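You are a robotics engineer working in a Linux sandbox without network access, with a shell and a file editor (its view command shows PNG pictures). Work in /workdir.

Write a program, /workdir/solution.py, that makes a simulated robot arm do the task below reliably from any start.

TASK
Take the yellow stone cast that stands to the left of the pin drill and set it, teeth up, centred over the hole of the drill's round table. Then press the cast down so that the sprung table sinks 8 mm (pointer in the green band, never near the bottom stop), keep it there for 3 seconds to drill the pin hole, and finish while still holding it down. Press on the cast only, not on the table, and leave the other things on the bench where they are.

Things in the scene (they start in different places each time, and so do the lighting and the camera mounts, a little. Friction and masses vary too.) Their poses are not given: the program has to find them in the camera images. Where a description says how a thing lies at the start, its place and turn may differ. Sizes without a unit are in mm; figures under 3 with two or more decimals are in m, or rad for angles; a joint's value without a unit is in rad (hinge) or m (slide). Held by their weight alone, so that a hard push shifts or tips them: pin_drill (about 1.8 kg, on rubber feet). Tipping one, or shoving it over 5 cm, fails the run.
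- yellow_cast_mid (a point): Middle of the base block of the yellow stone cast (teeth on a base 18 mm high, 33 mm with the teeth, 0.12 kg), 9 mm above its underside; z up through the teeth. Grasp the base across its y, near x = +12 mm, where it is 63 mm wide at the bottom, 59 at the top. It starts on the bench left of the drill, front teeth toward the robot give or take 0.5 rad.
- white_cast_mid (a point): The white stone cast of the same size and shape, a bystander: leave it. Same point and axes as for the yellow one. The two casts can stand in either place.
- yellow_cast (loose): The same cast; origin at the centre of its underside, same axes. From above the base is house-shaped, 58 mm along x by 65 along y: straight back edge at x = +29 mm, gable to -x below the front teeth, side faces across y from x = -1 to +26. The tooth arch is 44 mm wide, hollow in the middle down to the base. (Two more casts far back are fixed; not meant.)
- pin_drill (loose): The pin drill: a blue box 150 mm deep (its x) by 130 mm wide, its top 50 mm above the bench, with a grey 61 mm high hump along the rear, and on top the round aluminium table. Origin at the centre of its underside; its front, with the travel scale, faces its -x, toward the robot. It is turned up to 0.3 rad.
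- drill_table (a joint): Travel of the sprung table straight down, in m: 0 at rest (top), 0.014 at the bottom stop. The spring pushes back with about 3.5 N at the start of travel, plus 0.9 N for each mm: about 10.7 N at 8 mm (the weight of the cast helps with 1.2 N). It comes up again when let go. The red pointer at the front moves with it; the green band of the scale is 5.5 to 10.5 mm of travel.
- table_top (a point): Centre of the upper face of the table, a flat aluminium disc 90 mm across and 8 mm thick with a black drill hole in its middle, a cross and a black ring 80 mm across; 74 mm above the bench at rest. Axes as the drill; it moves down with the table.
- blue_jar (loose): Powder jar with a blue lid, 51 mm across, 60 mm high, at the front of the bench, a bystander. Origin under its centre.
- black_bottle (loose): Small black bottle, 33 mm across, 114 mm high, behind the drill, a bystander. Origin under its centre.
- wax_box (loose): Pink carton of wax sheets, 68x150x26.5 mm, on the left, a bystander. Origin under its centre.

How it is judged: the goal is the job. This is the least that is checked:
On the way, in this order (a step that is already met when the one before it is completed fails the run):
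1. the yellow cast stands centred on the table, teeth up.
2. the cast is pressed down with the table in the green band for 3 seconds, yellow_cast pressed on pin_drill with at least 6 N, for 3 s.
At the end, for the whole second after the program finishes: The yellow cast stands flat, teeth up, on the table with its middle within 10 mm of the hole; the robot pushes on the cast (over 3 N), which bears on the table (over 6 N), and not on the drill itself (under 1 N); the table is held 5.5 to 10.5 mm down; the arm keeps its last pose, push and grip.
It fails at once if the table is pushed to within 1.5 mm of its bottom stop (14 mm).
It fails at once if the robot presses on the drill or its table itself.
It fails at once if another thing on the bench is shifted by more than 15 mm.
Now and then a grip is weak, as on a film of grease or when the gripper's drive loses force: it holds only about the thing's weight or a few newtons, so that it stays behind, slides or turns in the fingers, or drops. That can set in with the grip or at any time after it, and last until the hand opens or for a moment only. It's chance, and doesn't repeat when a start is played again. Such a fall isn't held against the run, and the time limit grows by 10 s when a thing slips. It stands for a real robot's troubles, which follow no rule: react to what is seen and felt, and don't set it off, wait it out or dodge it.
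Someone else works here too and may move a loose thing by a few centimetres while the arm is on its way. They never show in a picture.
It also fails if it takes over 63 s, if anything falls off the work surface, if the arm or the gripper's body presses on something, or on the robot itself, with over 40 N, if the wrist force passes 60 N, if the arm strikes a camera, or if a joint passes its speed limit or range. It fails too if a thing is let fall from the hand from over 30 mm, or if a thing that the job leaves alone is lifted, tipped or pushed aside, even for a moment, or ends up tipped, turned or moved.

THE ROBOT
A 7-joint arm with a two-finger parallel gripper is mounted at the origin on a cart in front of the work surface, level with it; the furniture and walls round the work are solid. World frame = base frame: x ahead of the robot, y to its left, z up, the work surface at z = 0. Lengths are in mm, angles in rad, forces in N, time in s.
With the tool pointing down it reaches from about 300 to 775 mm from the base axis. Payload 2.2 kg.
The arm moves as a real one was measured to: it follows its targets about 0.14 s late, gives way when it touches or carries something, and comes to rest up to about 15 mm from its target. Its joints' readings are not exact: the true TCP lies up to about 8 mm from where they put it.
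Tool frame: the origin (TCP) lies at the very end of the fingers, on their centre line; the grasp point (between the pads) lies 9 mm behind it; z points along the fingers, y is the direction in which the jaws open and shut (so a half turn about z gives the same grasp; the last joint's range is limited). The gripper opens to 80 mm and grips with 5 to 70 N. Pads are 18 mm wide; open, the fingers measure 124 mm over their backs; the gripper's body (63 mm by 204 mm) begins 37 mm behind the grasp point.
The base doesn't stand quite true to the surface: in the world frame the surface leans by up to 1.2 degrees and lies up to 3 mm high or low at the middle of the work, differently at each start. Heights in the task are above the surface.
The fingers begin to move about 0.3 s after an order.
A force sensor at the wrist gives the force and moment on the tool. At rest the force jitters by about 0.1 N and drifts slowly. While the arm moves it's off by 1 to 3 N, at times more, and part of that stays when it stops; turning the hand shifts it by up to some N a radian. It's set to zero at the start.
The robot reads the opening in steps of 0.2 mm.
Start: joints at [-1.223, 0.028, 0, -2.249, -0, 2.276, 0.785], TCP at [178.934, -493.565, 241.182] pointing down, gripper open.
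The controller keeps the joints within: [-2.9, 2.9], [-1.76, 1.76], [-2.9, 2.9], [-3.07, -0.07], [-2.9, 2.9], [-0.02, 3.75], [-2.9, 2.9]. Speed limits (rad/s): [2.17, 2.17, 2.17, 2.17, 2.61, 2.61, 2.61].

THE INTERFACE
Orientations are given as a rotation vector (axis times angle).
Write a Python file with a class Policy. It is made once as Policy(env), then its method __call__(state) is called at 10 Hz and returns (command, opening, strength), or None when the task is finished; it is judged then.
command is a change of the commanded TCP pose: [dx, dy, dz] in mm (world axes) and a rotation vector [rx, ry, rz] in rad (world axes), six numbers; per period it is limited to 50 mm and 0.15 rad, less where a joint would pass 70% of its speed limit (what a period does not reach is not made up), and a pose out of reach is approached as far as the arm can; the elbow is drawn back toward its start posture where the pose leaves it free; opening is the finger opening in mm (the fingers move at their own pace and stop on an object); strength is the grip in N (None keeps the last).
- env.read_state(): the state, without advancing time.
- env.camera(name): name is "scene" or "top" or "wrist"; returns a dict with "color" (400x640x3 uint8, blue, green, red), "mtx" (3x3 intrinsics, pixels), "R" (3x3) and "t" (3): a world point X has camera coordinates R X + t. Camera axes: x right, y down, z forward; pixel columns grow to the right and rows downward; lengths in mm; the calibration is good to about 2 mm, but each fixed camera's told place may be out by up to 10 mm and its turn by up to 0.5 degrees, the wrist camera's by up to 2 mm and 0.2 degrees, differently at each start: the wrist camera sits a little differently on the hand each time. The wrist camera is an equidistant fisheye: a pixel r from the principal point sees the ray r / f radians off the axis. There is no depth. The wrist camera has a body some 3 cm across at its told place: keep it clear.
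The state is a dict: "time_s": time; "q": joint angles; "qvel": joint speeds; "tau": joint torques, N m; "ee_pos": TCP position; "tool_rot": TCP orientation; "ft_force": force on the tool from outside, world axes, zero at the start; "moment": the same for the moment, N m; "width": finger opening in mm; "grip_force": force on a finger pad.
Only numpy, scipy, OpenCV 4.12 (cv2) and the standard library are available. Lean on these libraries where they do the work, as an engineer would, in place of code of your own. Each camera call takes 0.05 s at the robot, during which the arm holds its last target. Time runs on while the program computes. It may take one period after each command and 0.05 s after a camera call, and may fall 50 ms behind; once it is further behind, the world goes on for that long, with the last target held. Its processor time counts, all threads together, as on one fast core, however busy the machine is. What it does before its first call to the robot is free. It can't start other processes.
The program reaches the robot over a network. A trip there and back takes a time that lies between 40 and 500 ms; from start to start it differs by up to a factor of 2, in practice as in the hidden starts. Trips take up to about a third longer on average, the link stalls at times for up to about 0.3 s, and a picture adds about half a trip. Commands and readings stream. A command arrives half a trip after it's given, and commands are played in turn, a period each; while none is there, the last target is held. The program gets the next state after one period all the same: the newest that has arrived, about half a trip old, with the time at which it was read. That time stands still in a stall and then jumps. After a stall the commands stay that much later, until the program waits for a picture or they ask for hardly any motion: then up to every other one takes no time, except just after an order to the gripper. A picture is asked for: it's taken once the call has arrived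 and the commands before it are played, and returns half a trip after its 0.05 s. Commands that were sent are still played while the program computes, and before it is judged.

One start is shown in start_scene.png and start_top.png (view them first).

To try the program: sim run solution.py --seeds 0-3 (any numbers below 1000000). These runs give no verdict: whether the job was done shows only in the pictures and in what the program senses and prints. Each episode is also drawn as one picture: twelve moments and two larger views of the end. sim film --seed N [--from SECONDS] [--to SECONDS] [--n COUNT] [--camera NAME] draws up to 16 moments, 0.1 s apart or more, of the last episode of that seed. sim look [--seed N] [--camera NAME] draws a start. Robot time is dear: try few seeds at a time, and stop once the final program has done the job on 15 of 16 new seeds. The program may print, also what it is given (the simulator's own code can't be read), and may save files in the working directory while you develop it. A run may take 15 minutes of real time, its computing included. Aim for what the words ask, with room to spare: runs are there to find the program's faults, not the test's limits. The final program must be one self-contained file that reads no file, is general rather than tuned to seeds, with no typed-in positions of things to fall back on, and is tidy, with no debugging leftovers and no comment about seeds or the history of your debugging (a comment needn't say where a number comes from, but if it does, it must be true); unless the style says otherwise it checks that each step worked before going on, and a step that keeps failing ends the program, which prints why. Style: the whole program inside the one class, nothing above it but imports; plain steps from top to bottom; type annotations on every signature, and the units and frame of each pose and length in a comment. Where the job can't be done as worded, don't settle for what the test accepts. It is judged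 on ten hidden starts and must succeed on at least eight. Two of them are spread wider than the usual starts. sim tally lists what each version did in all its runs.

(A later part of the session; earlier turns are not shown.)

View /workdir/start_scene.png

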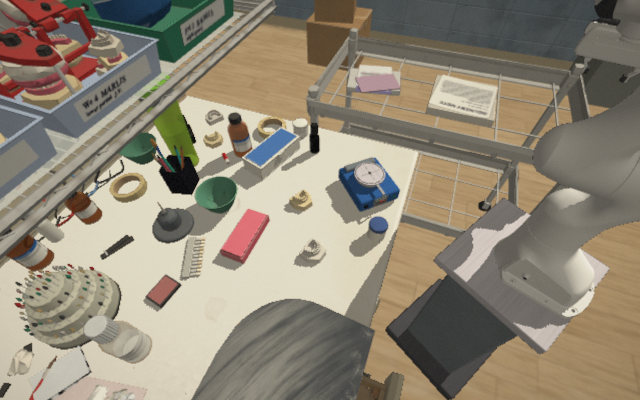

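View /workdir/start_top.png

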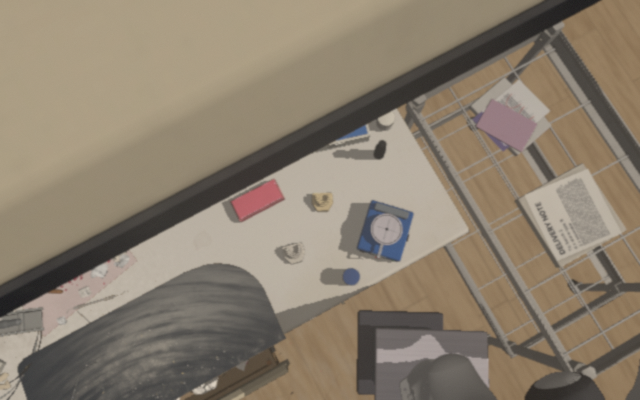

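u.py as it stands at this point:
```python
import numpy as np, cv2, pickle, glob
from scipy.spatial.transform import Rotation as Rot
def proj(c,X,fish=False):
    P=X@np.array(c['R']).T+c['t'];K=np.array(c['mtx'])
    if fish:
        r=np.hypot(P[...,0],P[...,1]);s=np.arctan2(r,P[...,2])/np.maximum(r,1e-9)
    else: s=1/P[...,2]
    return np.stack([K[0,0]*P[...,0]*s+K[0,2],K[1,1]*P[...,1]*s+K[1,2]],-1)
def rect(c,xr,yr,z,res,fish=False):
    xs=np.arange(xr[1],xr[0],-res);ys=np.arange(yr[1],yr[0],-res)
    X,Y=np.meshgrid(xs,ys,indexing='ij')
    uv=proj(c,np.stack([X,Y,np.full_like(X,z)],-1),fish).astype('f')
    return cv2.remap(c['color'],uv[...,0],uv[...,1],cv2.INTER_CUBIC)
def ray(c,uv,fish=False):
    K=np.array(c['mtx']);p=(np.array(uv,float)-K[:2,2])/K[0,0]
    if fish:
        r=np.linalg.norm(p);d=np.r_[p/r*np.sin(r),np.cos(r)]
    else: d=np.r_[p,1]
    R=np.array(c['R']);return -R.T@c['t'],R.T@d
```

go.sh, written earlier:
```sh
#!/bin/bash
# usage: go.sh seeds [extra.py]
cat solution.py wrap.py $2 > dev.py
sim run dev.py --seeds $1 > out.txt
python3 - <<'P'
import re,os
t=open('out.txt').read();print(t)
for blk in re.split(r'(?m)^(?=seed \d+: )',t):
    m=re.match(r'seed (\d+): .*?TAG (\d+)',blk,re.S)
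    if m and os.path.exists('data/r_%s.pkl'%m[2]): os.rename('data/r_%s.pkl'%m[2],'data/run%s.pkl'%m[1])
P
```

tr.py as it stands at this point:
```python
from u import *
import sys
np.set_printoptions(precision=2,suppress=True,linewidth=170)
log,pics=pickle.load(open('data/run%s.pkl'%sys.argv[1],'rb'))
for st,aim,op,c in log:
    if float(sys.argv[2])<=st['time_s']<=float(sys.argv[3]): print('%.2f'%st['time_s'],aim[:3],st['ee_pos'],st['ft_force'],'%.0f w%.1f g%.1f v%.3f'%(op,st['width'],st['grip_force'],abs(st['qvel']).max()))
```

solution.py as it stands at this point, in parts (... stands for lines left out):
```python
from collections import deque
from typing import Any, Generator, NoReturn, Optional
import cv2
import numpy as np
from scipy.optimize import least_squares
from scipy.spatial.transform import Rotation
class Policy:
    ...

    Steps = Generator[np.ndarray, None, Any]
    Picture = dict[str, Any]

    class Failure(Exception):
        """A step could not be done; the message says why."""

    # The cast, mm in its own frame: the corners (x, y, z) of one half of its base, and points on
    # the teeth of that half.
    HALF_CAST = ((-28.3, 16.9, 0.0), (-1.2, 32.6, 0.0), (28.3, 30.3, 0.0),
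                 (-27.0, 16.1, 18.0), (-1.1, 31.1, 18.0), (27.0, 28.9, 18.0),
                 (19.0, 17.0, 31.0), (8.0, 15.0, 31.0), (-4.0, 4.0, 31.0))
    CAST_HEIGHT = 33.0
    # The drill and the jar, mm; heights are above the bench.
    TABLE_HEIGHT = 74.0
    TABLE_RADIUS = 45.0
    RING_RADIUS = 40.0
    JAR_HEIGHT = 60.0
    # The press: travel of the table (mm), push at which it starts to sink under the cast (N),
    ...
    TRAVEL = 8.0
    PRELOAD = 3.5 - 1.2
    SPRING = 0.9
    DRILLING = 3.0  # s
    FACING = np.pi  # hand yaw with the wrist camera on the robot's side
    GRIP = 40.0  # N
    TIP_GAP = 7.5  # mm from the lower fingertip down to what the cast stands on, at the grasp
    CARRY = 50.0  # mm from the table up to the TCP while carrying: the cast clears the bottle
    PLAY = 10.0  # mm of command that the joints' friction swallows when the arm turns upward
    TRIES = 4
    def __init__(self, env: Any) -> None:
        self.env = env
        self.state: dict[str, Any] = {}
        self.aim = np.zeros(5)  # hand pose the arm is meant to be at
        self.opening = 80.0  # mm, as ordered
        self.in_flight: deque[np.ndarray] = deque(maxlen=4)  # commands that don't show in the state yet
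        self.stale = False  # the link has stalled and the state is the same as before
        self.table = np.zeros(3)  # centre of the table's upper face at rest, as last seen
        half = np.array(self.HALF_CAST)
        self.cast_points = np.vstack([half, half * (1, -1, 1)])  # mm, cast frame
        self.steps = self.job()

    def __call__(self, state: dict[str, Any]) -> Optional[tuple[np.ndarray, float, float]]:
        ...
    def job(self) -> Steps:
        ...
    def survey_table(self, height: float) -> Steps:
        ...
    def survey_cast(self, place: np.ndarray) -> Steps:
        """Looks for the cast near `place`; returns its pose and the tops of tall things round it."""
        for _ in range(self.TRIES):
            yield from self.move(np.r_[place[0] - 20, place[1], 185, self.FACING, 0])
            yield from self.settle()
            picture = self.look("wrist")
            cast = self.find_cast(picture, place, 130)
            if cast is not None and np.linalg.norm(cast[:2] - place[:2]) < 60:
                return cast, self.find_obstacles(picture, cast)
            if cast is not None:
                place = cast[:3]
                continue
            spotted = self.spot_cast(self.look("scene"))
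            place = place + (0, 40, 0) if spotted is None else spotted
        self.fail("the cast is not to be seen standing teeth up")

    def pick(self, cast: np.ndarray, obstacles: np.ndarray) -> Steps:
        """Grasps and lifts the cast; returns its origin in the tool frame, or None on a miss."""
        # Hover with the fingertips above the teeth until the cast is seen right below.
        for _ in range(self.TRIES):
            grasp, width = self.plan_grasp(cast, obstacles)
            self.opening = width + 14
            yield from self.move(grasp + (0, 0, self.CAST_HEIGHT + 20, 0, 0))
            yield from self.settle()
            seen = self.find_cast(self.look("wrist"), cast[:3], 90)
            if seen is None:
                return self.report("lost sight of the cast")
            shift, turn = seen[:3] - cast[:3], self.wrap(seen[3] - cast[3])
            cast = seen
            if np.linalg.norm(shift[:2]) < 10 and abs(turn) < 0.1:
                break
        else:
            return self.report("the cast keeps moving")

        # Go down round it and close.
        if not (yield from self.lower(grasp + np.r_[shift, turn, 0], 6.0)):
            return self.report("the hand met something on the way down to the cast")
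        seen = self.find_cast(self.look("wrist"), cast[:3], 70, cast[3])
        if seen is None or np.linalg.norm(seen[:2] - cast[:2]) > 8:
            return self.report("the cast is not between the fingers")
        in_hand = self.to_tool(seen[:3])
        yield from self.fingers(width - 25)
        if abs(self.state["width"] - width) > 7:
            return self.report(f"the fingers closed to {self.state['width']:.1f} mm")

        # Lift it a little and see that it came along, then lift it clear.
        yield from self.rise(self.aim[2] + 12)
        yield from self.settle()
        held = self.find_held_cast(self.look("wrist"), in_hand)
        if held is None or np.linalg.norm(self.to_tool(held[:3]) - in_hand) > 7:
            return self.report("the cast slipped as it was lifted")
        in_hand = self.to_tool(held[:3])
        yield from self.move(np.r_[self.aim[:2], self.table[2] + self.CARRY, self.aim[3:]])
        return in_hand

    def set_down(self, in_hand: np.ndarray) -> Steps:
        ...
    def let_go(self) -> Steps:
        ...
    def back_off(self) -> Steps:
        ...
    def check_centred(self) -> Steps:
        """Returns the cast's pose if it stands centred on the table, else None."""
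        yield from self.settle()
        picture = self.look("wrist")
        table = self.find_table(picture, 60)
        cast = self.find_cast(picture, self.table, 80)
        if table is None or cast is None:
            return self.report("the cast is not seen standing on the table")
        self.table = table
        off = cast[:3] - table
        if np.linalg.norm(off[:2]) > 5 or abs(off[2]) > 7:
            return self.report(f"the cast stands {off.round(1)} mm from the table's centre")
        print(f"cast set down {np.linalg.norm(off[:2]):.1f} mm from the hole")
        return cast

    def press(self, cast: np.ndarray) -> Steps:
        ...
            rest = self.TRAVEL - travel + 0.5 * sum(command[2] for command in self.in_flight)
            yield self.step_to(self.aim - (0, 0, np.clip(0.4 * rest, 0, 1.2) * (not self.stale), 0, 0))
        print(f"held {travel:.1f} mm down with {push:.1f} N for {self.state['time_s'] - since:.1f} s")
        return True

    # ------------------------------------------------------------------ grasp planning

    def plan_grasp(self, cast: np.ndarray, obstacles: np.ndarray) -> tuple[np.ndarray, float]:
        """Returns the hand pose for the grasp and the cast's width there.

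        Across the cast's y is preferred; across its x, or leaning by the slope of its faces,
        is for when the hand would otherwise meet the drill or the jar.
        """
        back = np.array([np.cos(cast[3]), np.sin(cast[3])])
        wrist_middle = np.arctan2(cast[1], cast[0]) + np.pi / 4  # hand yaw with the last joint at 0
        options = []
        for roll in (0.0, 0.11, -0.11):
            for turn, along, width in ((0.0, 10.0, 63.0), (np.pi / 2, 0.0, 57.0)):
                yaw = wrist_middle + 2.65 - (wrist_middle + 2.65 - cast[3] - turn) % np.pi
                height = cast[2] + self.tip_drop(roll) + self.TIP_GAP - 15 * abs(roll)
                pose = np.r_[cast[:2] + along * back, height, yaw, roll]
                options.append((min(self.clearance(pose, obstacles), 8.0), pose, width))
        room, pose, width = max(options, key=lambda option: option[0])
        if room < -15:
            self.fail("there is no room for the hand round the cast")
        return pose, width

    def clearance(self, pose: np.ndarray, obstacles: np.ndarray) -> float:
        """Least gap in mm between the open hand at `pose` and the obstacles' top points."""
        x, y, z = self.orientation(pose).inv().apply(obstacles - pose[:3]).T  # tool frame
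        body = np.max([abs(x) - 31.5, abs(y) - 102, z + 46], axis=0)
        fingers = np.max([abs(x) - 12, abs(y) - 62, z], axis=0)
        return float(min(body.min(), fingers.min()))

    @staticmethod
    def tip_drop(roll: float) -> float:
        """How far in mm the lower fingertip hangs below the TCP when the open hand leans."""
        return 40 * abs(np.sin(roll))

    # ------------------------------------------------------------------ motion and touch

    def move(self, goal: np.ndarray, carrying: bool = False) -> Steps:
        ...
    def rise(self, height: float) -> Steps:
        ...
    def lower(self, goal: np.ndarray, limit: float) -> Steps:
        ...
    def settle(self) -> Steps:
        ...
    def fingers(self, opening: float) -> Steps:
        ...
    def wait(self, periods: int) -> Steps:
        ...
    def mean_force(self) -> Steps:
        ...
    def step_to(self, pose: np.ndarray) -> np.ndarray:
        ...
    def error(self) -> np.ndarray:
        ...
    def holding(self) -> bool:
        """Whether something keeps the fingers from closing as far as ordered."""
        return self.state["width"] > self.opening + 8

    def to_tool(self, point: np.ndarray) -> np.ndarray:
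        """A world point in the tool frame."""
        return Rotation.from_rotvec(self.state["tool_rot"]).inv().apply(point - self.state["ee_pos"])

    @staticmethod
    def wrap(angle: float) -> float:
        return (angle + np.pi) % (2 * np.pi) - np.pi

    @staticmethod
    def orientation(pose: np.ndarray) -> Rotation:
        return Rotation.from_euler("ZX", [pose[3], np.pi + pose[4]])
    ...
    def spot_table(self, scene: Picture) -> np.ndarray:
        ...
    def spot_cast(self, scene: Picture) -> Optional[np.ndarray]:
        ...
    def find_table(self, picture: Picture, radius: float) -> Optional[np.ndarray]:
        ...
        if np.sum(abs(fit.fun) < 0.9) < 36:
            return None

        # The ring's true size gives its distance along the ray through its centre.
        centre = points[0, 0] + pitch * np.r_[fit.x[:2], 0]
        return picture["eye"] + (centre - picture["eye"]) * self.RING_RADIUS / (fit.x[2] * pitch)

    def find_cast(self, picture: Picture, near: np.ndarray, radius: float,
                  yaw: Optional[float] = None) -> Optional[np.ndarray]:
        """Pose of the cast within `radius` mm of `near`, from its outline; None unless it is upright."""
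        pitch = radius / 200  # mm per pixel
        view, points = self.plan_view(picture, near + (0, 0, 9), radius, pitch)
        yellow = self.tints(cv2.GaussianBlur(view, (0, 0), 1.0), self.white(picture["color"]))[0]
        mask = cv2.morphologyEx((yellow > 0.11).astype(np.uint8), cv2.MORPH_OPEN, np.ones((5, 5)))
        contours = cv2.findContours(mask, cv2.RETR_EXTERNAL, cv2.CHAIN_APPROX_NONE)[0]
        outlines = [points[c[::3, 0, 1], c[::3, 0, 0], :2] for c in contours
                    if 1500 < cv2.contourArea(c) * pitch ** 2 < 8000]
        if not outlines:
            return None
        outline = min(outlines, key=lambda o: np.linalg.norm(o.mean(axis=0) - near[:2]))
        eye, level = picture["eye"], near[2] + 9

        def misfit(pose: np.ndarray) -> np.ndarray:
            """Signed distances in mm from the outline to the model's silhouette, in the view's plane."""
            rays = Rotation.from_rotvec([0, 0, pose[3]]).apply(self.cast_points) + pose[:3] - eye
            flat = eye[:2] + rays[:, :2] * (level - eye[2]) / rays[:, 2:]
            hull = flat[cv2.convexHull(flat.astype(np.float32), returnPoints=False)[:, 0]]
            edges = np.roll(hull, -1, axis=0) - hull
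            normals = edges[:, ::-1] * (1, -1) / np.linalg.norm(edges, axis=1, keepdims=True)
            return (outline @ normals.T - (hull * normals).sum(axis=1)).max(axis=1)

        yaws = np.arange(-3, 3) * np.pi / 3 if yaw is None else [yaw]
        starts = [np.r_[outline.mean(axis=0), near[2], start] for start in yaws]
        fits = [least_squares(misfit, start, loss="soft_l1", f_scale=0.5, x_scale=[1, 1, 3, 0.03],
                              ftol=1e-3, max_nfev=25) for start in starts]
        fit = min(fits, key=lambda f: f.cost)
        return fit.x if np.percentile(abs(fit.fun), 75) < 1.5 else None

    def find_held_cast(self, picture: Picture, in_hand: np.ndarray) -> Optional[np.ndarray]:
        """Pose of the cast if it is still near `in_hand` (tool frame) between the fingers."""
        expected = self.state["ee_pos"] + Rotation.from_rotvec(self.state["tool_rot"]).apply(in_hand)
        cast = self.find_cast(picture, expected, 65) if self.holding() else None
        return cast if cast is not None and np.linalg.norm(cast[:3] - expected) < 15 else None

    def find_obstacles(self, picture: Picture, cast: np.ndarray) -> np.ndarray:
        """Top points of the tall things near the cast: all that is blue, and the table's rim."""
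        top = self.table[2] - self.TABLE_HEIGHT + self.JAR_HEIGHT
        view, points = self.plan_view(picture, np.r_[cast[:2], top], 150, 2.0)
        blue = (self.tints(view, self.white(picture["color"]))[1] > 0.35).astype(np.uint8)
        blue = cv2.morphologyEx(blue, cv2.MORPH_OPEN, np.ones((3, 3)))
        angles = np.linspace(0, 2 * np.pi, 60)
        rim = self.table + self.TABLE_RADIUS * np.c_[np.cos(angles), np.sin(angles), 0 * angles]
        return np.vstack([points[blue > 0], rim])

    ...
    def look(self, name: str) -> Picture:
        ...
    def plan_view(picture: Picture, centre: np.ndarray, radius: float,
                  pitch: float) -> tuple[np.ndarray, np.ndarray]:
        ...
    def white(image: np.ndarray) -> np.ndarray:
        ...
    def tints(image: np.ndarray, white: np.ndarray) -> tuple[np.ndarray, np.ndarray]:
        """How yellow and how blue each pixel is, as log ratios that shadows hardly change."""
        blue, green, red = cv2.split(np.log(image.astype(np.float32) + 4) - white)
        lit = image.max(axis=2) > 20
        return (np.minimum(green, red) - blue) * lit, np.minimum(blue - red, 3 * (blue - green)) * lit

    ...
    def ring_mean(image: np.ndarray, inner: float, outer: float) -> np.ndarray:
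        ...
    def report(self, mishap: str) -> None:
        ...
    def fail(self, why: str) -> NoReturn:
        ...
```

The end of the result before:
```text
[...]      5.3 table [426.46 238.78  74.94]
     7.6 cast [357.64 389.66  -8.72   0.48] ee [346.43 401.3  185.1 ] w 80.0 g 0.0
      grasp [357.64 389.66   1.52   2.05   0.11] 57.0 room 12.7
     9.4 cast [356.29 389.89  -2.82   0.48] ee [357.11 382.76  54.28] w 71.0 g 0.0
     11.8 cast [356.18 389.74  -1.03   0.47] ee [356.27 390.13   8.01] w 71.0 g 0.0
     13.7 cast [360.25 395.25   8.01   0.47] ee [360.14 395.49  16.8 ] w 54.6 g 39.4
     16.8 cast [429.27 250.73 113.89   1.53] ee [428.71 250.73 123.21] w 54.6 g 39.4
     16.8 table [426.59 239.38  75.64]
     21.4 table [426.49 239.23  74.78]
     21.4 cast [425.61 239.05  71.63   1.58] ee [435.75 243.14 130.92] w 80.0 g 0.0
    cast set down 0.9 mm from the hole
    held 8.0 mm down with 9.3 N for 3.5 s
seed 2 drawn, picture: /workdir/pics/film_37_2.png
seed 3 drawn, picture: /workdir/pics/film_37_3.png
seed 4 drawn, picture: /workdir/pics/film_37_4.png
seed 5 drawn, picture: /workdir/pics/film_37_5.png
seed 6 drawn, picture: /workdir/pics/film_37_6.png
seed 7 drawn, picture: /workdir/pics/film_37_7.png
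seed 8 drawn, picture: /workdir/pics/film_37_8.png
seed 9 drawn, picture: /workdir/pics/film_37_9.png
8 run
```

```bash
cd /workdir; cat > bad.py <<'E'
from u import *
import sys,solution
P=solution.Policy(None)
o=[]
for s in sys.argv[1:]:
    log,pics=pickle.load(open('data/run%s.pkl'%s,'rb'))
    for p in pics:
        if 'cast' in p and p['cast'] is None:
            y=P.tints(cv2.GaussianBlur(p['color'],(0,0),1),P.white(p['color']))[0]
            m=cv2.cvtColor(np.clip(y*500+70,0,255).astype('u1'),8);m[y>.11,2]=255
            im=p['color'].copy();cv2.putText(im,s,(5,20),0,.7,(0,0,255),2)
            o.append(np.hstack([im,m]));break
cv2.imwrite('v.png',np.vstack(o))
E
python3 bad.py 2 3 5 6
```

View /workdir/v.png

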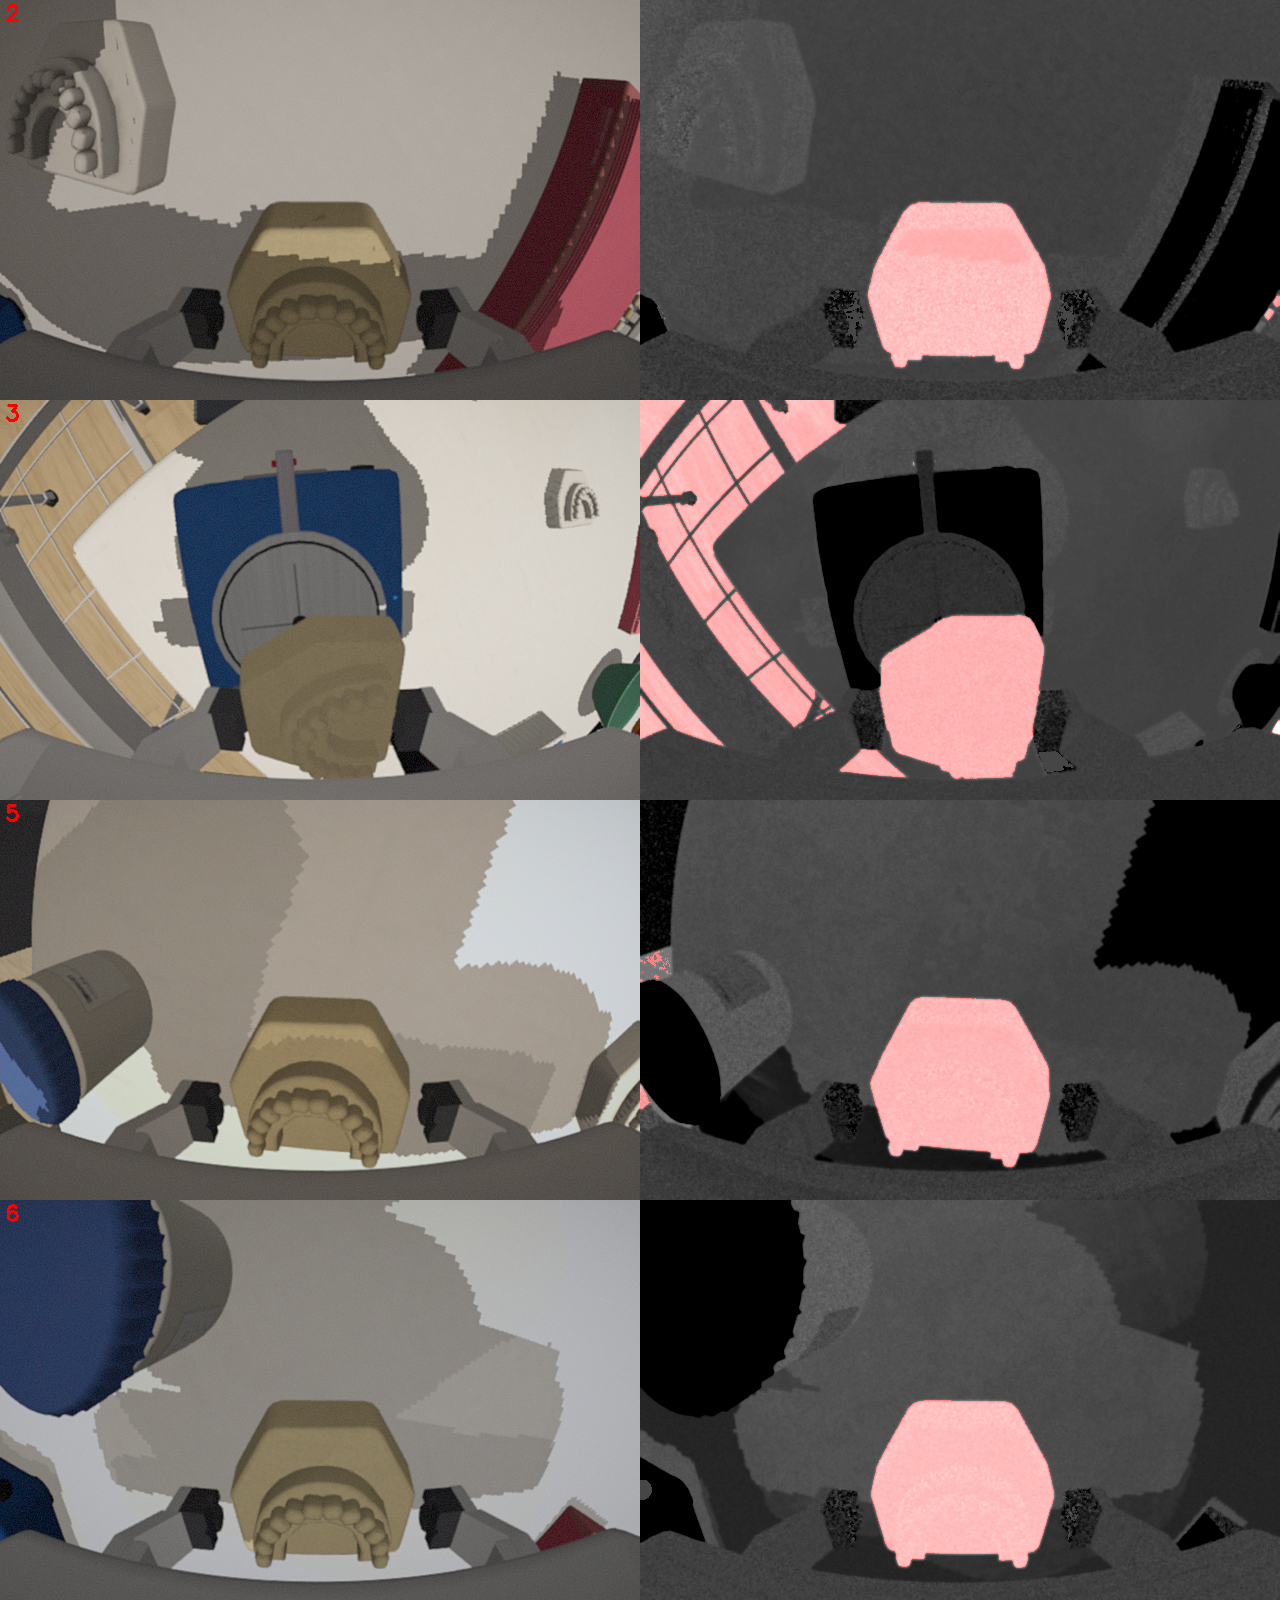

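```bash
cd /workdir; python3 tr.py 5 10 14.2 | cut -c1-120; python3 - <<'E'
s=open('solution.py').read()
def between(a,b,new):
    global s
    i=s.index(a);j=s.index(b,i);s=s[:i]+new+s[j:]
def rep(a,b):
    global s
    assert a in s,a
    s=s.replace(a,b)
between("    # The cast, mm in its own","    CAST_HEIGHT",'''    # The cast, mm in its own frame: the corners (x, y, z) of one half of its base.
    HALF_BASE = ((-28.3, 16.9, 0.0), (-1.2, 32.6, 0.0), (28.3, 30.3, 0.0),
                 (-27.0, 16.1, 18.0), (-1.1, 31.1, 18.0), (27.0, 28.9, 18.0))
''')
rep("self.HALF_CAST","self.HALF_BASE")
s=s.replace("self.cast_points","self.base_corners")
between("    def find_cast(","    def find_held_cast",'''    def find_cast(self, picture: Picture, near: np.ndarray, radius: float) -> Optional[np.ndarray]:
        """Pose of the cast within `radius` mm of `near`, from its outline; None unless it is upright."""
        pitch = 0.5  # mm per pixel
        eye, level = picture["eye"], near[2] + 9
        view, points = self.plan_view(picture, np.r_[near[:2], level], radius + 50, pitch)
        yellow = self.tints(cv2.GaussianBlur(view, (0, 0), 1.2), self.white(picture["color"]))[0]
        yellow = np.clip(yellow, -0.15, 0.45)
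        corner = points[0, 0, :2]

        def outline(pose: np.ndarray) -> tuple[np.ndarray, np.ndarray]:
            """Corners of the base's silhouette in the view's plane, and the next edges' outward normals."""
            rays = Rotation.from_rotvec([0, 0, pose[3]]).apply(self.base_corners) + pose[:3] - eye
            flat = eye[:2] + rays[:, :2] * (level - eye[2]) / rays[:, 2:]
            hull = flat[cv2.convexHull(flat.astype(np.float32), returnPoints=False)[:, 0]]
            edges = np.roll(hull, -1, axis=0) - hull
            return hull, edges[:, ::-1] * (1, -1) / np.linalg.norm(edges, axis=1, keepdims=True)

        def outside(pose: np.ndarray, spots: np.ndarray) -> np.ndarray:
            """How far in mm spots of the view's plane lie outside the silhouette."""
            hull, normals = outline(pose)
            return (spots @ normals.T - (hull * normals).sum(axis=1)).max(axis=-1)

        # Search all places and headings for a silhouette that is yellower inside than outside.
        coarse = cv2.resize(yellow, None, fx=1 / 3, fy=1 / 3, interpolation=cv2.INTER_AREA)
        patch = near[:2] + 3 * pitch * np.dstack(np.meshgrid(np.arange(-33, 34), np.arange(-33, 34)))
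        matches = []
        for yaw in np.linspace(-np.pi, np.pi, 30, endpoint=False):
            gap = outside(np.r_[near, yaw], patch)
            inner, outer = (gap < 0) & (gap > -5), (gap > 0) & (gap < 5)
            kernel = (inner / inner.sum() - outer / outer.sum()).astype(np.float32)
            _, score, _, at = cv2.minMaxLoc(cv2.matchTemplate(coarse, kernel, cv2.TM_CCORR))
            matches.append((score, np.r_[corner + (3 * (np.array(at) + 33) + 1) * pitch, near[2], yaw]))

        # Snap the best few to the steepest fall of yellow across their edges; keep the closest fit.
        best, best_share = None, 0.55
        across = np.arange(-5, 5.1, 0.25)
        for _, pose in sorted(matches, key=lambda match: -match[0])[:4]:
            for _ in range(3):
                hull, normals = outline(pose)
                spots, ways = [], []
                for start, end, normal in zip(hull, np.roll(hull, -1, axis=0), normals):
                    count = int(np.linalg.norm(end - start) / 2)
                    spots += list(np.linspace(start, end, count + 2)[1:-1])
                    ways += [normal] * count
                lines = np.array(spots)[:, None] + np.array(ways)[:, None] * across[:, None]
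                profiles = cv2.remap(yellow, ((lines - corner) / pitch).astype(np.float32), None,
                                     cv2.INTER_LINEAR)
                falls = profiles[:, :-8] - profiles[:, 8:]
                rows = np.flatnonzero(falls.max(axis=1) > 0.08)
                if len(rows) < 30:
                    break
                edge = lines[rows, falls[rows].argmax(axis=1) + 4]
                fit = least_squares(outside, pose, args=(edge,), loss="cauchy", f_scale=0.5,
                                    x_scale=[1, 1, 3, 0.03], ftol=1e-3, max_nfev=15)
                pose = fit.x
            else:
                share = np.sum(abs(fit.fun) < 0.8) / len(spots)
                if share > best_share:
                    best, best_share = pose, share
        return best

''')
rep("place, 130)","place, 100)")
rep("cast[:3], 90)","cast[:3], 50)")
rep("cast[:3], 70, cast[3])","cast[:3], 15)")
rep("self.find_cast(picture, self.table, 80)","self.find_cast(picture, self.table, 40)")
rep("expected, 65)","expected, 15)")
open('solution.py','w').write(s)
E
sed -i 's/cast_points/base_corners/' show.py
cat > t1.py <<'E'
from u import *
import sys,time
np.set_printoptions(precision=2,suppress=True,linewidth=170)
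src=open('solution.py').read().replace("        return best\n","        self.sh=best_share;return best\n");exec(src);P=Policy(None)
for s in sys.argv[1:]:
    log,pics=pickle.load(open('data/run%s.pkl'%s,'rb'));print('seed',s)
    for p in pics[:9]:
        if 'cast_args' not in p: continue
        a=p['cast_args'];t=time.time();r=P.find_cast(p,a[0],{130:100,90:50,70:15,80:40,65:15}.get(a[1],a[1]))
        print('%.1f'%p['st']['time_s'],p['cast'],r,'share %.2f dist %.0f t %.3f'%(P.sh,p['eye'][2]-a[0][2],time.time()-t),p.get('tab'))
E
OMP_NUM_THREADS=1 python3 t1.py 1 2 3 4 5 6 7 8 9
```

```bash
cd /workdir; sim film --seed 5 --from 10.5 --to 13 --n 4 --camera scene
```

```text
10.03 [444.24 233.01   3.23] [440.97 227.64  55.61] [ 1.2  -1.58  0.15] 77 w77.0 g0.0 v0.049
10.13 [444.24 233.01   3.23] [441.21 228.07  55.38] [ 1.55 -1.39  0.46] 77 w77.0 g0.0 v0.124
10.23 [444.24 233.01   3.23] [441.49 229.37  53.56] [ 1.68 -1.68  0.21] 77 w77.0 g0.0 v0.110
10.33 [444.24 233.01   3.23] [441.47 230.82  49.65] [ 1.21 -1.45  0.52] 77 w77.0 g0.0 v0.129
10.43 [444.24 233.01   3.23] [441.3  231.72  44.33] [ 0.97 -0.83  0.05] 77 w77.0 g0.0 v0.152
10.54 [444.24 233.01   3.23] [441.2  231.8   38.05] [ 1.28 -1.31  0.2 ] 77 w77.0 g0.0 v0.151
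10.64 [444.24 233.01   3.23] [441.65 231.49  32.63] [ 1.11 -1.19 -0.14] 77 w77.0 g0.0 v0.147
10.73 [444.24 233.01   3.23] [442.55 231.3   28.07] [ 1.53 -1.41  0.45] 77 w77.0 g0.0 v0.141
10.84 [444.24 233.01   3.23] [443.69 231.46  22.88] [ 1.25 -1.45  0.12] 77 w77.0 g0.0 v0.139
10.94 [444.24 233.01   3.23] [444.3  231.98  18.07] [ 1.43 -1.83 -0.24] 77 w77.0 g0.0 v0.134
11.04 [444.24 233.01   3.23] [444.28 232.53  13.63] [ 1.33 -1.3   0.53] 77 w77.0 g0.0 v0.107
11.13 [444.24 233.01   3.23] [444.04 232.88  10.59] [ 1.3  -1.33 -0.05] 77 w77.0 g0.0 v0.071
11.23 [444.24 233.01   3.23] [443.99 233.08   8.75] [ 1.44 -1.59 -0.12] 77 w77.0 g0.0 v0.034
11.33 [444.24 233.01   3.23] [444.35 233.07   8.11] [ 1.62 -1.7   0.05] 77 w77.0 g0.0 v0.019
11.44 [444.24 233.01   3.23] [444.96 232.95   7.88] [ 1.53 -1.36  0.05] 77 w77.0 g0.0 v0.023
11.53 [444.24 233.01   3.23] [445.26 232.85   7.46] [ 1.45 -1.52  0.35] 77 w77.0 g0.0 v0.024
11.63 [444.24 233.01   3.23] [445.23 232.79   6.67] [ 1.57 -0.94  0.17] 77 w77.0 g0.0 v0.023
11.74 [444.24 233.01   3.23] [444.84 232.8    5.65] [ 1.28 -1.46 -0.21] 77 w77.0 g0.0 v0.019
11.84 [444.24 233.01   3.23] [444.43 232.8    4.83] [ 1.32 -1.45  0.16] 77 w77.0 g0.0 v0.016
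11.94 [444.24 233.01   3.23] [444.28 232.76   4.27] [ 1.1  -1.43 -0.05] 77 w77.0 g0.0 v0.010
12.04 [444.24 233.01   3.23] [444.42 232.7    3.94] [ 1.09 -1.32  0.  ] 77 w77.0 g0.0 v0.011
12.38 [444.24 233.01   3.23] [444.7  232.66   3.72] [ 0.83 -1.8   0.85] 77 w77.0 g0.2 v0.002
12.48 [444.24 233.01   3.23] [444.7  232.66   3.72] [ 0.85 -1.55  0.49] 77 w77.0 g0.2 v0.003
12.58 [444.24 233.01   3.23] [444.7  232.65   3.72] [ 0.85 -1.58  0.42] 77 w77.0 g0.2 v0.005
12.68 [444.24 233.01   3.23] [444.71 232.65   3.72] [ 0.79 -1.83  0.49] 80 w77.0 g0.2 v0.008
12.78 [444.24 233.01   3.23] [444.72 232.64   3.72] [ 0.87 -1.73  0.55] 80 w77.0 g0.3 v0.009
12.88 [444.24 233.01   3.23] [444.73 232.63   3.72] [ 0.55 -1.62  0.74] 80 w77.0 g0.3 v0.008
12.99 [444.24 233.01   3.23] [444.74 232.62   3.73] [ 0.61 -1.62  0.71] 80 w77.0 g0.3 v0.008
13.09 [444.24 233.01   3.23] [444.74 232.62   3.73] [ 0.87 -1.49  0.67] 80 w77.0 g0.3 v0.008
13.19 [444.24 233.01  -4.28] [444.82 232.47   3.74] [-1.7  -3.02  3.74] 80 w79.0 g1.9 v0.011
13.28 [444.24 233.01   2.6 ] [444.89 232.35   3.74] [-4.21 -4.68  6.61] 80 w79.8 g3.4 v0.008
13.38 [444.24 233.01  13.  ] [444.89 232.32   3.73] [-5.24 -5.25  7.64] 80 w79.8 g3.9 v0.005
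13.49 [444.24 233.01  26.04] [444.91 232.32   3.75] [-5.35 -5.3   7.38] 80 w79.8 g3.8 v0.003
13.59 [444.24 233.01  40.84] [445.47 232.6    4.12] [ 0.71 -1.43 -0.01] 80 w80.0 g0.0 v0.031
13.68 [444.24 233.01  56.51] [447.64 233.73   6.02] [ 1.1  -1.77 -0.74] 80 w80.0 g0.0 v0.055
13.78 [444.24 233.01  72.18] [450.13 234.89  11.81] [ 1.3  -1.54 -0.54] 80 w80.0 g0.0 v0.182
13.88 [444.24 233.01  86.98] [452.35 235.76  22.66] [ 0.98 -1.5  -0.46] 80 w80.0 g0.0 v0.301
13.99 [444.24 233.01 100.02] [455.09 236.9   39.29] [ 1.47 -1.62 -0.25] 80 w80.0 g0.0 v0.379
14.09 [444.24 233.01 110.42] [457.37 237.92  56.95] [ 0.68 -1.52 -0.03] 80 w80.0 g0.0 v0.402
14.18 [444.24 233.01 117.3 ] [458.88 238.64  73.19] [ 0.97 -0.61  0.52] 80 w80.0 g0.0 v0.384
seed 1
7.5 [454.58 318.13  -8.83   0.11] [452.95 318.26  -4.42   0.11] share 1.00 dist 278 t 0.098 None
9.7 [449.52 319.03  -2.92   0.11] [449.5  319.63  -2.     0.12] share 0.92 dist 152 t 0.073 None
12.1 [449.46 318.93  -2.32   0.12] [449.44 319.35  -1.4    0.11] share 0.86 dist 100 t 0.057 None
14.2 [452.95 323.59   7.23   0.11] [452.92 324.07   8.26   0.1 ] share 0.86 dist 100 t 0.057 None
17.4 [441.73 137.11 117.2    1.53] [441.06 136.98 118.45   1.52] share 0.78 dist 102 t 0.057 [435.22 127.66  75.38]
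22.0 [434.6  127.09  71.73   1.57] [433.6  127.09  73.65   1.57] share 0.93 dist 147 t 0.066 [435.18 127.67  74.89]
seed 2
8.1 [484.33 440.39  -6.63  -0.11] [483.38 440.65  -4.3   -0.11] share 0.97 dist 276 t 0.079 None
10.2 [481.71 441.2   -2.3   -0.11] [481.57 441.1   -0.84  -0.11] share 0.99 dist 153 t 0.081 None
12.5 None [481.73 441.06  -0.37  -0.12] share 0.88 dist 101 t 0.058 None
16.3 [483.01 440.53  -6.29  -0.11] [482.47 440.69  -3.87  -0.11] share 1.00 dist 281 t 0.084 None
18.5 [481.93 440.84  -2.48  -0.11] [481.53 440.9   -1.1   -0.11] share 1.00 dist 161 t 0.077 None
21.2 None [481.73 440.97  -0.41  -0.11] share 0.88 dist 100 t 0.059 None
25.1 [483.05 440.59  -6.33  -0.12] [482.33 440.66  -3.74  -0.12] share 0.99 dist 281 t 0.081 None
seed 3
8.0 [592.96 323.19  -5.09  -0.73] [592.45 323.07  -3.67  -0.74] share 0.98 dist 275 t 0.076 None
11.1 [591.13 323.11  -2.3   -0.74] [591.28 323.37  -1.87  -0.73] share 0.91 dist 155 t 0.073 None
13.5 [590.77 323.37  -0.44  -0.77] [591.18 323.38  -1.22  -0.74] share 0.83 dist 103 t 0.059 None
15.8 [597.77 327.23  10.61  -0.77] [598.2  327.15   9.7   -0.75] share 0.77 dist 102 t 0.058 None
20.0 None [496.74  79.15 110.88   1.56] share 0.65 dist 102 t 0.062 None
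26.3 [484.67  74.58  66.42   1.58] [483.14  74.62  70.13   1.59] share 0.99 dist 210 t 0.080 None
28.7 [483.29  74.85  68.13   1.58] [483.32  75.99  70.1    1.58] share 0.98 dist 165 t 0.076 None
seed 4
8.2 [492.98 356.74  -0.59  -0.13] [494.34 357.11  -4.17  -0.13] share 1.00 dist 277 t 0.081 None
10.1 [493.21 357.66  -2.94  -0.13] [493.04 357.65  -1.55  -0.13] share 1.00 dist 153 t 0.079 None
12.7 None [493.14 357.72  -1.    -0.13] share 0.89 dist 101 t 0.062 None
16.4 [493.   356.71  -0.86  -0.13] [494.1  356.68  -4.29  -0.13] share 0.99 dist 277 t 0.082 None
18.2 [493.22 357.42  -2.51  -0.13] [493.04 357.44  -1.74  -0.13] share 1.00 dist 160 t 0.081 None
20.9 None [493.14 357.67  -1.14  -0.13] share 0.90 dist 101 t 0.061 None
24.6 [493.02 356.62  -0.83  -0.13] [494.04 356.72  -4.15  -0.13] share 0.99 dist 278 t 0.082 None
seed 5
7.9 [436.49 237.67  -7.16  -0.68] [437.13 237.74  -9.18  -0.69] share 1.00 dist 273 t 0.079 None
9.8 [436.46 239.29  -7.01  -0.7 ] [436.32 239.39  -5.81  -0.69] share 1.00 dist 156 t 0.077 None
12.3 None [436.34 239.44  -5.26  -0.69] share 0.88 dist 103 t 0.058 None
16.1 [436.49 237.72  -7.35  -0.68] [437.06 237.65  -9.27  -0.69] share 1.00 dist 283 t 0.084 None
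18.0 [436.29 239.08  -6.9   -0.69] [436.28 239.19  -6.18  -0.69] share 1.00 dist 162 t 0.075 None
20.6 None [436.35 239.4   -5.38  -0.69] share 0.88 dist 103 t 0.061 None
24.3 [436.53 237.7   -7.64  -0.68] [437.09 237.66  -9.5   -0.69] share 0.99 dist 283 t 0.081 None
seed 6
8.0 [371.67 345.56   1.16   0.18] [372.26 345.49   0.07   0.18] share 1.00 dist 275 t 0.080 None
9.8 [370.62 346.51   1.93   0.18] [370.93 346.54   2.86   0.18] share 0.98 dist 154 t 0.077 None
12.4 None [370.79 346.84   3.17   0.18] share 0.90 dist 101 t 0.067 None
16.1 [371.52 345.47   1.4    0.18] [371.98 345.34   0.53   0.18] share 1.00 dist 275 t 0.080 None
18.2 [370.63 346.26   2.31   0.18] [370.93 346.32   2.47   0.18] share 1.00 dist 161 t 0.085 None
21.0 None [370.77 346.74   3.16   0.18] share 0.90 dist 101 t 0.059 None
24.7 [371.5  345.39   1.41   0.17] [372.03 345.37   0.28   0.18] share 1.00 dist 275 t 0.085 None
seed 7
7.8 [558.08 287.65  -3.71  -0.13] [558.   287.63  -3.28  -0.13] share 1.00 dist 275 t 0.084 None
9.8 [556.49 288.27  -1.    -0.15] [556.37 288.2    0.45  -0.15] share 0.98 dist 153 t 0.087 None
12.8 None [556.43 288.24   0.86  -0.14] share 0.87 dist 100 t 0.062 None
16.4 [557.27 287.43  -1.68  -0.14] [557.35 287.47  -1.75  -0.14] share 0.99 dist 280 t 0.082 None
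18.5 [556.44 288.03  -0.52  -0.15] [556.36 288.01   0.03  -0.15] share 0.99 dist 159 t 0.076 None
21.1 None [556.31 288.23   0.94  -0.14] share 0.87 dist 101 t 0.057 None
24.9 [557.33 287.39  -2.    -0.14] [557.4  287.44  -2.13  -0.14] share 1.00 dist 281 t 0.083 None
seed 8
7.8 [479.06 427.16  -1.4    0.08] [480.15 427.48  -4.75   0.08] share 1.00 dist 272 t 0.086 None
10.0 [477.9  427.    -3.28   0.08] [477.84 427.29  -3.03   0.08] share 0.94 dist 153 t 0.076 None
12.6 [477.61 427.03  -2.06   0.08] [477.67 427.17  -1.95   0.08] share 0.82 dist 101 t 0.058 None
14.5 [482.28 432.73   9.02   0.07] [482.4  432.98   9.45   0.07] share 0.81 dist 100 t 0.059 None
17.9 [539.59 285.76 117.57   1.55] [539.21 285.6  118.73   1.55] share 0.72 dist 101 t 0.057 [530.44 278.39  74.46]
22.8 [530.23 277.79  71.67   1.57] [529.96 277.8   71.74   1.57] share 0.94 dist 147 t 0.065 [530.33 278.36  74.17]
seed 9
7.6 [357.64 389.66  -8.72   0.48] [356.4  389.81  -4.58   0.48] share 0.98 dist 279 t 0.079 None
9.4 [356.29 389.89  -2.82   0.48] [356.02 390.44  -1.78   0.49] share 0.94 dist 155 t 0.076 None
11.8 [356.18 389.74  -1.03   0.47] [356.07 390.2   -1.12   0.49] share 0.82 dist 103 t 0.056 None
13.7 [360.25 395.25   8.01   0.47] [360.22 395.55   7.83   0.48] share 0.80 dist 102 t 0.059 None
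16.8 [429.27 250.73 113.89   1.53] [428.7  250.86 114.22   1.53] share 0.76 dist 104 t 0.059 [426.59 239.38  75.64]
21.4 [425.61 239.05  71.63   1.58] [425.04 239.16  72.77   1.57] share 0.94 dist 146 t 0.063 [426.49 239.23  74.78]
```

```text
picture: /workdir/pics/part_0_5.png
```

```bash
cd /workdir; python3 - <<'E'
s=open('solution.py').read()
def between(a,b,new):
    global s
    i=s.index(a);j=s.index(b,i);s=s[:i]+new+s[j:]
def rep(a,b):
    global s
    assert a in s,a
    s=s.replace(a,b)
rep("(-27.0, 16.1, 18.0), (-1.1, 31.1, 18.0), (27.0, 28.9, 18.0)","(-26.5, 15.8, 18.0), (-1.1, 30.5, 18.0), (26.5, 28.4, 18.0)")
rep("best, best_share = None, 0.55","best, best_share = None, 0.5")
between("    def plan_grasp(","    def clearance",'''    def plan_grasp(self, cast: np.ndarray, obstacles: np.ndarray) -> tuple[np.ndarray, float]:
        """Returns the hand pose for the grasp and the cast's width there.

        Across the cast's y is preferred. Across its x, and then leaning a little, is for when
        the wide body of the hand would otherwise come down on the drill or the jar.
        """
        floor = max(cast[2], self.table[2]) if self.on_table(cast) else cast[2]
        obstacles = obstacles[obstacles[:, 2] > floor + 10]
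        back = np.array([np.cos(cast[3]), np.sin(cast[3])])
        most_yaw = np.arctan2(cast[1], cast[0]) + np.pi / 4 + 2.7  # the last joint is then near its limit
        options = []
        for roll in (0.0, 0.08, -0.08):
            for turn, along, width in ((0.0, 10.0, 63.0), (np.pi / 2, 0.0, 56.0)):
                yaw = most_yaw - (most_yaw - cast[3] - turn) % np.pi
                height = floor + self.TIP_GAP + 0.75 * self.tip_drop(roll)
                pose = np.r_[cast[:2] + along * back, height, yaw, roll]
                room = min(self.clearance(pose, obstacles), 6.0)
                if any(np.allclose(pose[[0, 1, 3]], other[[0, 1, 3]], rtol=0, atol=(6, 6, 0.2))
                       for other in self.blocked):
                    room -= 15
                options.append((room, pose, width))
        room, pose, width = max(options, key=lambda option: option[0])
        if room < -15:
            self.fail("there is no room for the hand round the cast")
        return pose, width

''')
rep("return float(min(body.min(), fingers.min()))","return float(np.min(np.minimum(body, fingers), initial=np.inf))")
rep("return 40 * abs(np.sin(roll))","return 52 * abs(np.sin(roll))")
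rep('''    @staticmethod
    def tip_drop''','''    def on_table(self, cast: np.ndarray) -> bool:
        """Whether a cast pose is up on the drill's table."""
        return np.linalg.norm(cast[:2] - self.table[:2]) < 80 and abs(cast[2] - self.table[2]) < 12

    @staticmethod
    def tip_drop''')
rep('''        if not (yield from self.lower(grasp + np.r_[shift, turn, 0], 6.0)):
''','''        grasp = self.plan_grasp(cast, obstacles)[0] if self.on_table(cast) else grasp + np.r_[shift, turn, 0]
        if not (yield from self.lower(grasp, 5.0)):
            self.blocked.append(grasp)
''')
rep('''        grasp = self.plan_grasp(cast, obstacles)[0] if self.on_table(cast) else grasp + np.r_[shift, turn, 0]
''','''        grasp += np.r_[shift[:2], 0 if self.on_table(cast) else shift[2], turn, 0]
''')
rep('''        half = np.array''','''        self.blocked: list[np.ndarray] = []  # grasp poses that the hand could not get down to
        half = np.array''')
rep("np.minimum(blue - red, 3 * (blue - green)) * lit","(np.maximum(blue, green) - red) * lit")
rep("How yellow and how blue each pixel is","How yellow and how blue or green each pixel is")
rep("all that is blue, and the table's rim","all that is blue or green, and the table's rim")
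rep('''            if cast is not None and np.linalg.norm(cast[:2] - place[:2]) < 60:
                return cast, self.find_obstacles(picture, cast)
''','''            if cast is not None and np.linalg.norm(cast[:2] - place[:2]) < 60:
                if not (self.on_table(cast) or abs(cast[2] - self.table[2] + self.TABLE_HEIGHT) < 18):
                    self.fail("the cast stands flat neither on the bench nor on the table")
                return cast, self.find_obstacles(picture, cast)
''')
open('solution.py','w').write(s)
E
OMP_NUM_THREADS=1 python3 t1.py 1 8 9 3| cut -c1-150; python3 t0.py 2>/dev/null | head -24 | awk '{printf "%s; ",$0}'; ./go.sh 2-5
```

```text
seed 1
7.5 [454.58 318.13  -8.83   0.11] [452.42 318.21  -2.04   0.11] share 0.99 dist 278 t 0.117 None
9.7 [449.52 319.03  -2.92   0.11] [449.52 320.11  -0.34   0.12] share 0.92 dist 152 t 0.084 None
12.1 [449.46 318.93  -2.32   0.12] [449.43 320.01  -0.3    0.11] share 0.87 dist 100 t 0.065 None
14.2 [452.95 323.59   7.23   0.11] [453.04 324.61   9.19   0.1 ] share 0.82 dist 100 t 0.061 None
17.4 [441.73 137.11 117.2    1.53] [440.67 137.19 119.27   1.52] share 0.68 dist 102 t 0.061 [435.22 127.66  75.38]
22.0 [434.6  127.09  71.73   1.57] [433.05 127.27  75.48   1.57] share 0.91 dist 147 t 0.069 [435.18 127.67  74.89]
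seed 8
7.8 [479.06 427.16  -1.4    0.08] [479.81 427.44  -2.74   0.08] share 1.00 dist 272 t 0.082 None
10.0 [477.9  427.    -3.28   0.08] [477.84 427.91  -1.19   0.08] share 0.94 dist 153 t 0.083 None
12.6 [477.61 427.03  -2.06   0.08] [477.67 427.85  -0.68   0.08] share 0.82 dist 101 t 0.065 None
14.5 [482.28 432.73   9.02   0.07] [482.23 433.58  11.35   0.07] share 0.76 dist 100 t 0.063 None
17.9 [539.59 285.76 117.57   1.55] [538.72 285.67 119.83   1.54] share 0.73 dist 101 t 0.060 [530.44 278.39  74.46]
22.8 [530.23 277.79  71.67   1.57] [529.4  277.94  73.55   1.57] share 0.94 dist 147 t 0.069 [530.33 278.36  74.17]
seed 9
7.6 [357.64 389.66  -8.72   0.48] [355.88 389.75  -1.95   0.48] share 0.97 dist 279 t 0.086 None
9.4 [356.29 389.89  -2.82   0.48] [355.91 391.04  -0.     0.48] share 0.91 dist 155 t 0.081 None
11.8 [356.18 389.74  -1.03   0.47] [355.98 390.87   0.14   0.48] share 0.81 dist 103 t 0.063 None
13.7 [360.25 395.25   8.01   0.47] [360.13 396.2    9.03   0.48] share 0.79 dist 102 t 0.061 None
16.8 [429.27 250.73 113.89   1.53] [427.9  251.17 117.1    1.51] share 0.66 dist 104 t 0.064 [426.59 239.38  75.64]
21.4 [425.61 239.05  71.63   1.58] [424.39 239.4   74.69   1.58] share 0.93 dist 146 t 0.067 [426.49 239.23  74.78]
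seed 3
8.0 [592.96 323.19  -5.09  -0.73] [592.11 322.88  -1.26  -0.73] share 0.98 dist 275 t 0.078 None
11.1 [591.13 323.11  -2.3   -0.74] [591.64 323.84   0.    -0.74] share 0.92 dist 155 t 0.077 None
13.5 [590.77 323.37  -0.44  -0.77] [591.55 323.89  -0.03  -0.74] share 0.83 dist 103 t 0.058 None
15.8 [597.77 327.23  10.61  -0.77] [598.51 327.55  10.8   -0.75] share 0.73 dist 102 t 0.064 None
20.0 None [496.26  79.05 111.89   1.56] share 0.67 dist 102 t 0.058 None
26.3 [484.67  74.58  66.42   1.58] [482.41  74.71  72.68   1.58] share 0.97 dist 210 t 0.080 None
28.7 [483.29  74.85  68.13   1.58] [483.32  76.68  71.91   1.58] share 0.96 dist 165 t 0.077 None
0 [492.5  80.   74. ] [517.5 277.5   0. ] 0.039; 1 [435.  132.5  74. ] [455. 325.   0.] 0.035; 2 [540.  177.5  74. ] [460.  457.5   0. ] 0.036; 3 [482.5  80.   74. ] [610.  297.5   0. ] 0.037; 4 [515.   77.5  74. ] [497.5 352.5   0. ] 0.036; 5 [587.5 127.5  74. ] [445.  237.5   0. ] 0.036; 6 [487.5 142.5  74. ] [385.  347.5   0. ] 0.036; 7 [447.5  67.5  74. ] [550.  287.5   0. ] 0.036; 8 [535. 275.  74.] [485.  407.5   0. ] 0.036; 9 [420. 240.  74.] [370.  407.5   0. ] 0.036; 10 [552.5 105.   74. ] [465. 405.   0.] 0.037; 11 [542.5 127.5  74. ] [377.5 320.    0. ] 0.036; 12 [440. 140.  74.] [475. 425.   0.] 0.035; 13 [467.5  70.   74. ] [572.5 422.5   0. ] 0.037; 14 [570. 245.  74.] [507.5 432.5   0. ] 0.036; 15 [427.5 140.   74. ] [340. 390.   0.] 0.036; 16 [517.5 117.5  74. ] [425.  427.5   0. ] 0.036; 17 [515. 160.  74.] [337.5 400.    0. ] 0.038; 18 [392.5 220.   74. ] [427.5 335.    0. ] 0.035; 19 [420.  232.5  74. ] [405. 445.   0.] 0.036; 20 [497.5 175.   74. ] [315.  307.5   0. ] 0.035; 21 [490.   72.5  74. ] [467.5 372.5   0. ] 0.035; 22 [507.5 112.5  74. ] [402.5 405.    0. ] 0.035; 23 [467.5  62.5  74. ] [490. 265.   0.] 0.035; seed 2: ran (38.75 s, 0.54 s of it while the program computed)
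  peaks (forces smoothed over 0.04 s; joint_speed as a share of its limit): {'wrist_N': 9.46, 'joint_speed': 0.32}; upsets: ['yellow_cast was moved 19 mm at 7.0 s']
  printed:
    TAG 1799222005428834
     5.4 table [552.7  163.45  72.23]
     8.1 cast [482.74 440.66  -2.24  -0.11] ee [438.37 452.44 183.26] w 80.0 g 0.0
      grasp [492.67 439.54   5.26   3.03   0.  ] 63.0 room 41.8
     10.3 cast [481.23 441.07   0.22  -0.11] ee [490.86 433.44  57.27] w 77.0 g 0.0
     12.7 cast [481.25 441.07   0.61  -0.12] ee [491.36 440.22   8.4 ] w 77.0 g 0.0
     15.0 cast [486.41 446.74  11.43  -0.12] ee [496.93 445.46  18.55] w 61.2 g 39.3
     18.7 cast [561.5  169.   114.24  -0.02] ee [572.02 169.01 121.19] w 61.2 g 39.3
     18.7 table [552.49 163.61  71.81]
     25.7 table [552.44 163.68  71.9 ]
     25.7 cast [553.05 164.11  71.64  -0.01] ee [571.82 167.73 122.04] w 80.0 g 0.0
    cast set down 0.7 mm from the hole
    held 8.0 mm down with 8.8 N for 3.5 s
seed 3: ran (37.6 s, 0.47 s of it while the program computed)
  peaks (forces smoothed over 0.04 s; joint_speed as a share of its limit): {'wrist_N': 9.82, 'joint_speed': 0.35}; upsets: ['yellow_cast was moved 25 mm at 5.9 s']
  printed:
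    TAG 1799222005434775
     5.4 table [484.01  74.52  72.37]
     7.9 cast [592.19 322.91  -1.54  -0.73] ee [587.68 294.75 182.44] w 80.0 g 0.0
      grasp [592.19 322.91   9.08   3.98   0.08] 56.0 room 4.8
     10.0 cast [591.49 322.96   1.04  -0.73] ee [587.9  318.83  60.51] w 70.0 g 0.0
     12.5 cast [591.43 323.06   0.61  -0.73] ee [591.71 323.12  12.15] w 70.0 g 0.0
     14.8 cast [598.33 326.67  11.65  -0.74] ee [598.41 326.94  22.94] w 53.5 g 39.4
     18.2 cast [493.41  79.03 110.86  -1.56] ee [493.33  79.79 122.79] w 53.5 g 39.4
     18.2 table [483.66  75.23  71.79]
     24.7 table [483.57  75.36  72.36]
     24.7 cast [483.12  75.51  71.91  -1.57] ee [493.51  78.36 121.47] w 80.0 g 0.0
    cast set down 0.5 mm from the hole
    held 8.0 mm down with 9.5 N for 3.5 s
seed 4: ran (38.21 s, 0.56 s of it while the program computed)
  peaks (forces smoothed over 0.04 s; joint_speed as a share of its limit): {'wrist_N': 9.93, 'joint_speed': 0.35}
  printed:
    TAG 1799222005445334
     5.6 table [517.86  78.13  75.87]
     8.2 cast [493.9  357.05  -1.98  -0.13] ee [474.25 348.09 183.69] w 80.0 g 0.0
      grasp [503.82 355.8    5.52   3.02   0.  ] 63.0 room 79.6
     10.2 cast [492.7  357.64  -0.09  -0.13] ee [501.14 350.6   57.7 ] w 77.0 g 0.0
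     12.9 cast [492.69 357.78  -0.09  -0.13] ee [502.42 356.57   7.55] w 77.0 g 0.0
     15.0 cast [498.7  362.29  10.59  -0.13] ee [508.57 361.2   17.76] w 61.8 g 39.4
     18.4 cast [526.53  82.33 117.93  -0.02] ee [536.5   82.68 124.55] w 61.8 g 39.4
     18.4 table [517.7   78.64  76.07]
     25.3 table [517.67  78.67  75.67]
     25.3 cast [517.82  79.08  75.09   0.  ] ee [538.16  82.02 125.87] w 80.0 g 0.0
    cast set down 0.4 mm from the hole
    held 8.0 mm down with 9.3 N for 3.5 s
seed 5: ran (47.89 s, 0.73 s of it while the program computed)
  peaks (forces smoothed over 0.04 s; joint_speed as a share of its limit): {'wrist_N': 9.38, 'joint_speed': 0.44}
  printed:
    TAG 1799222005441486
     5.6 table [583.83 125.97  69.79]
     7.9 cast [436.68 237.86  -6.53  -0.69] ee [430.95 236.27 178.95] w 80.0 g 0.0
      grasp [444.4  231.51   4.08   2.45   0.08] 63.0 room 0.1
     9.9 cast [436.   239.71  -4.41  -0.69] ee [441.03 227.74  56.72] w 77.0 g 0.0
     12.3 cast [435.96 239.85  -4.18  -0.68] ee [444.18 233.08   6.6 ] w 77.0 g 0.0
    14.6 s: the cast slipped as it was lifted
     18.8 cast [437.22 248.52  -7.3   -0.7 ] ee [434.99 238.17 197.23] w 80.0 g 0.0
      grasp [444.87 242.08   3.32   2.44   0.08] 63.0 room -0.1
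     20.8 cast [436.35 250.05  -4.74  -0.7 ] ee [446.1  242.8   73.01] w 77.0 g 0.0
     23.6 cast [436.24 250.45  -4.1   -0.7 ] ee [444.35 243.25   6.18] w 77.0 g 0.0
     25.9 cast [441.71 253.83   5.29  -0.7 ] ee [449.99 246.67  15.16] w 61.2 g 38.9
     29.4 cast [582.59 133.04 113.29  -0.04] ee [593.48 132.5  122.85] w 61.2 g 38.9
     29.4 table [583.64 126.05  68.95]
     33.9 table [583.6  126.07  69.32]
     33.9 cast [584.24 125.57  68.87  -0.01] ee [605.39 126.25 125.06] w 80.0 g 0.0
    cast set down 0.8 mm from the hole
    held 8.0 mm down with 9.2 N for 3.6 s
seed 2 drawn, picture: /workdir/pics/film_41_2.png
seed 3 drawn, picture: /workdir/pics/film_41_3.png
seed 4 drawn, picture: /workdir/pics/film_41_4.png
seed 5 drawn, picture: /workdir/pics/film_41_5.png
4 run
```

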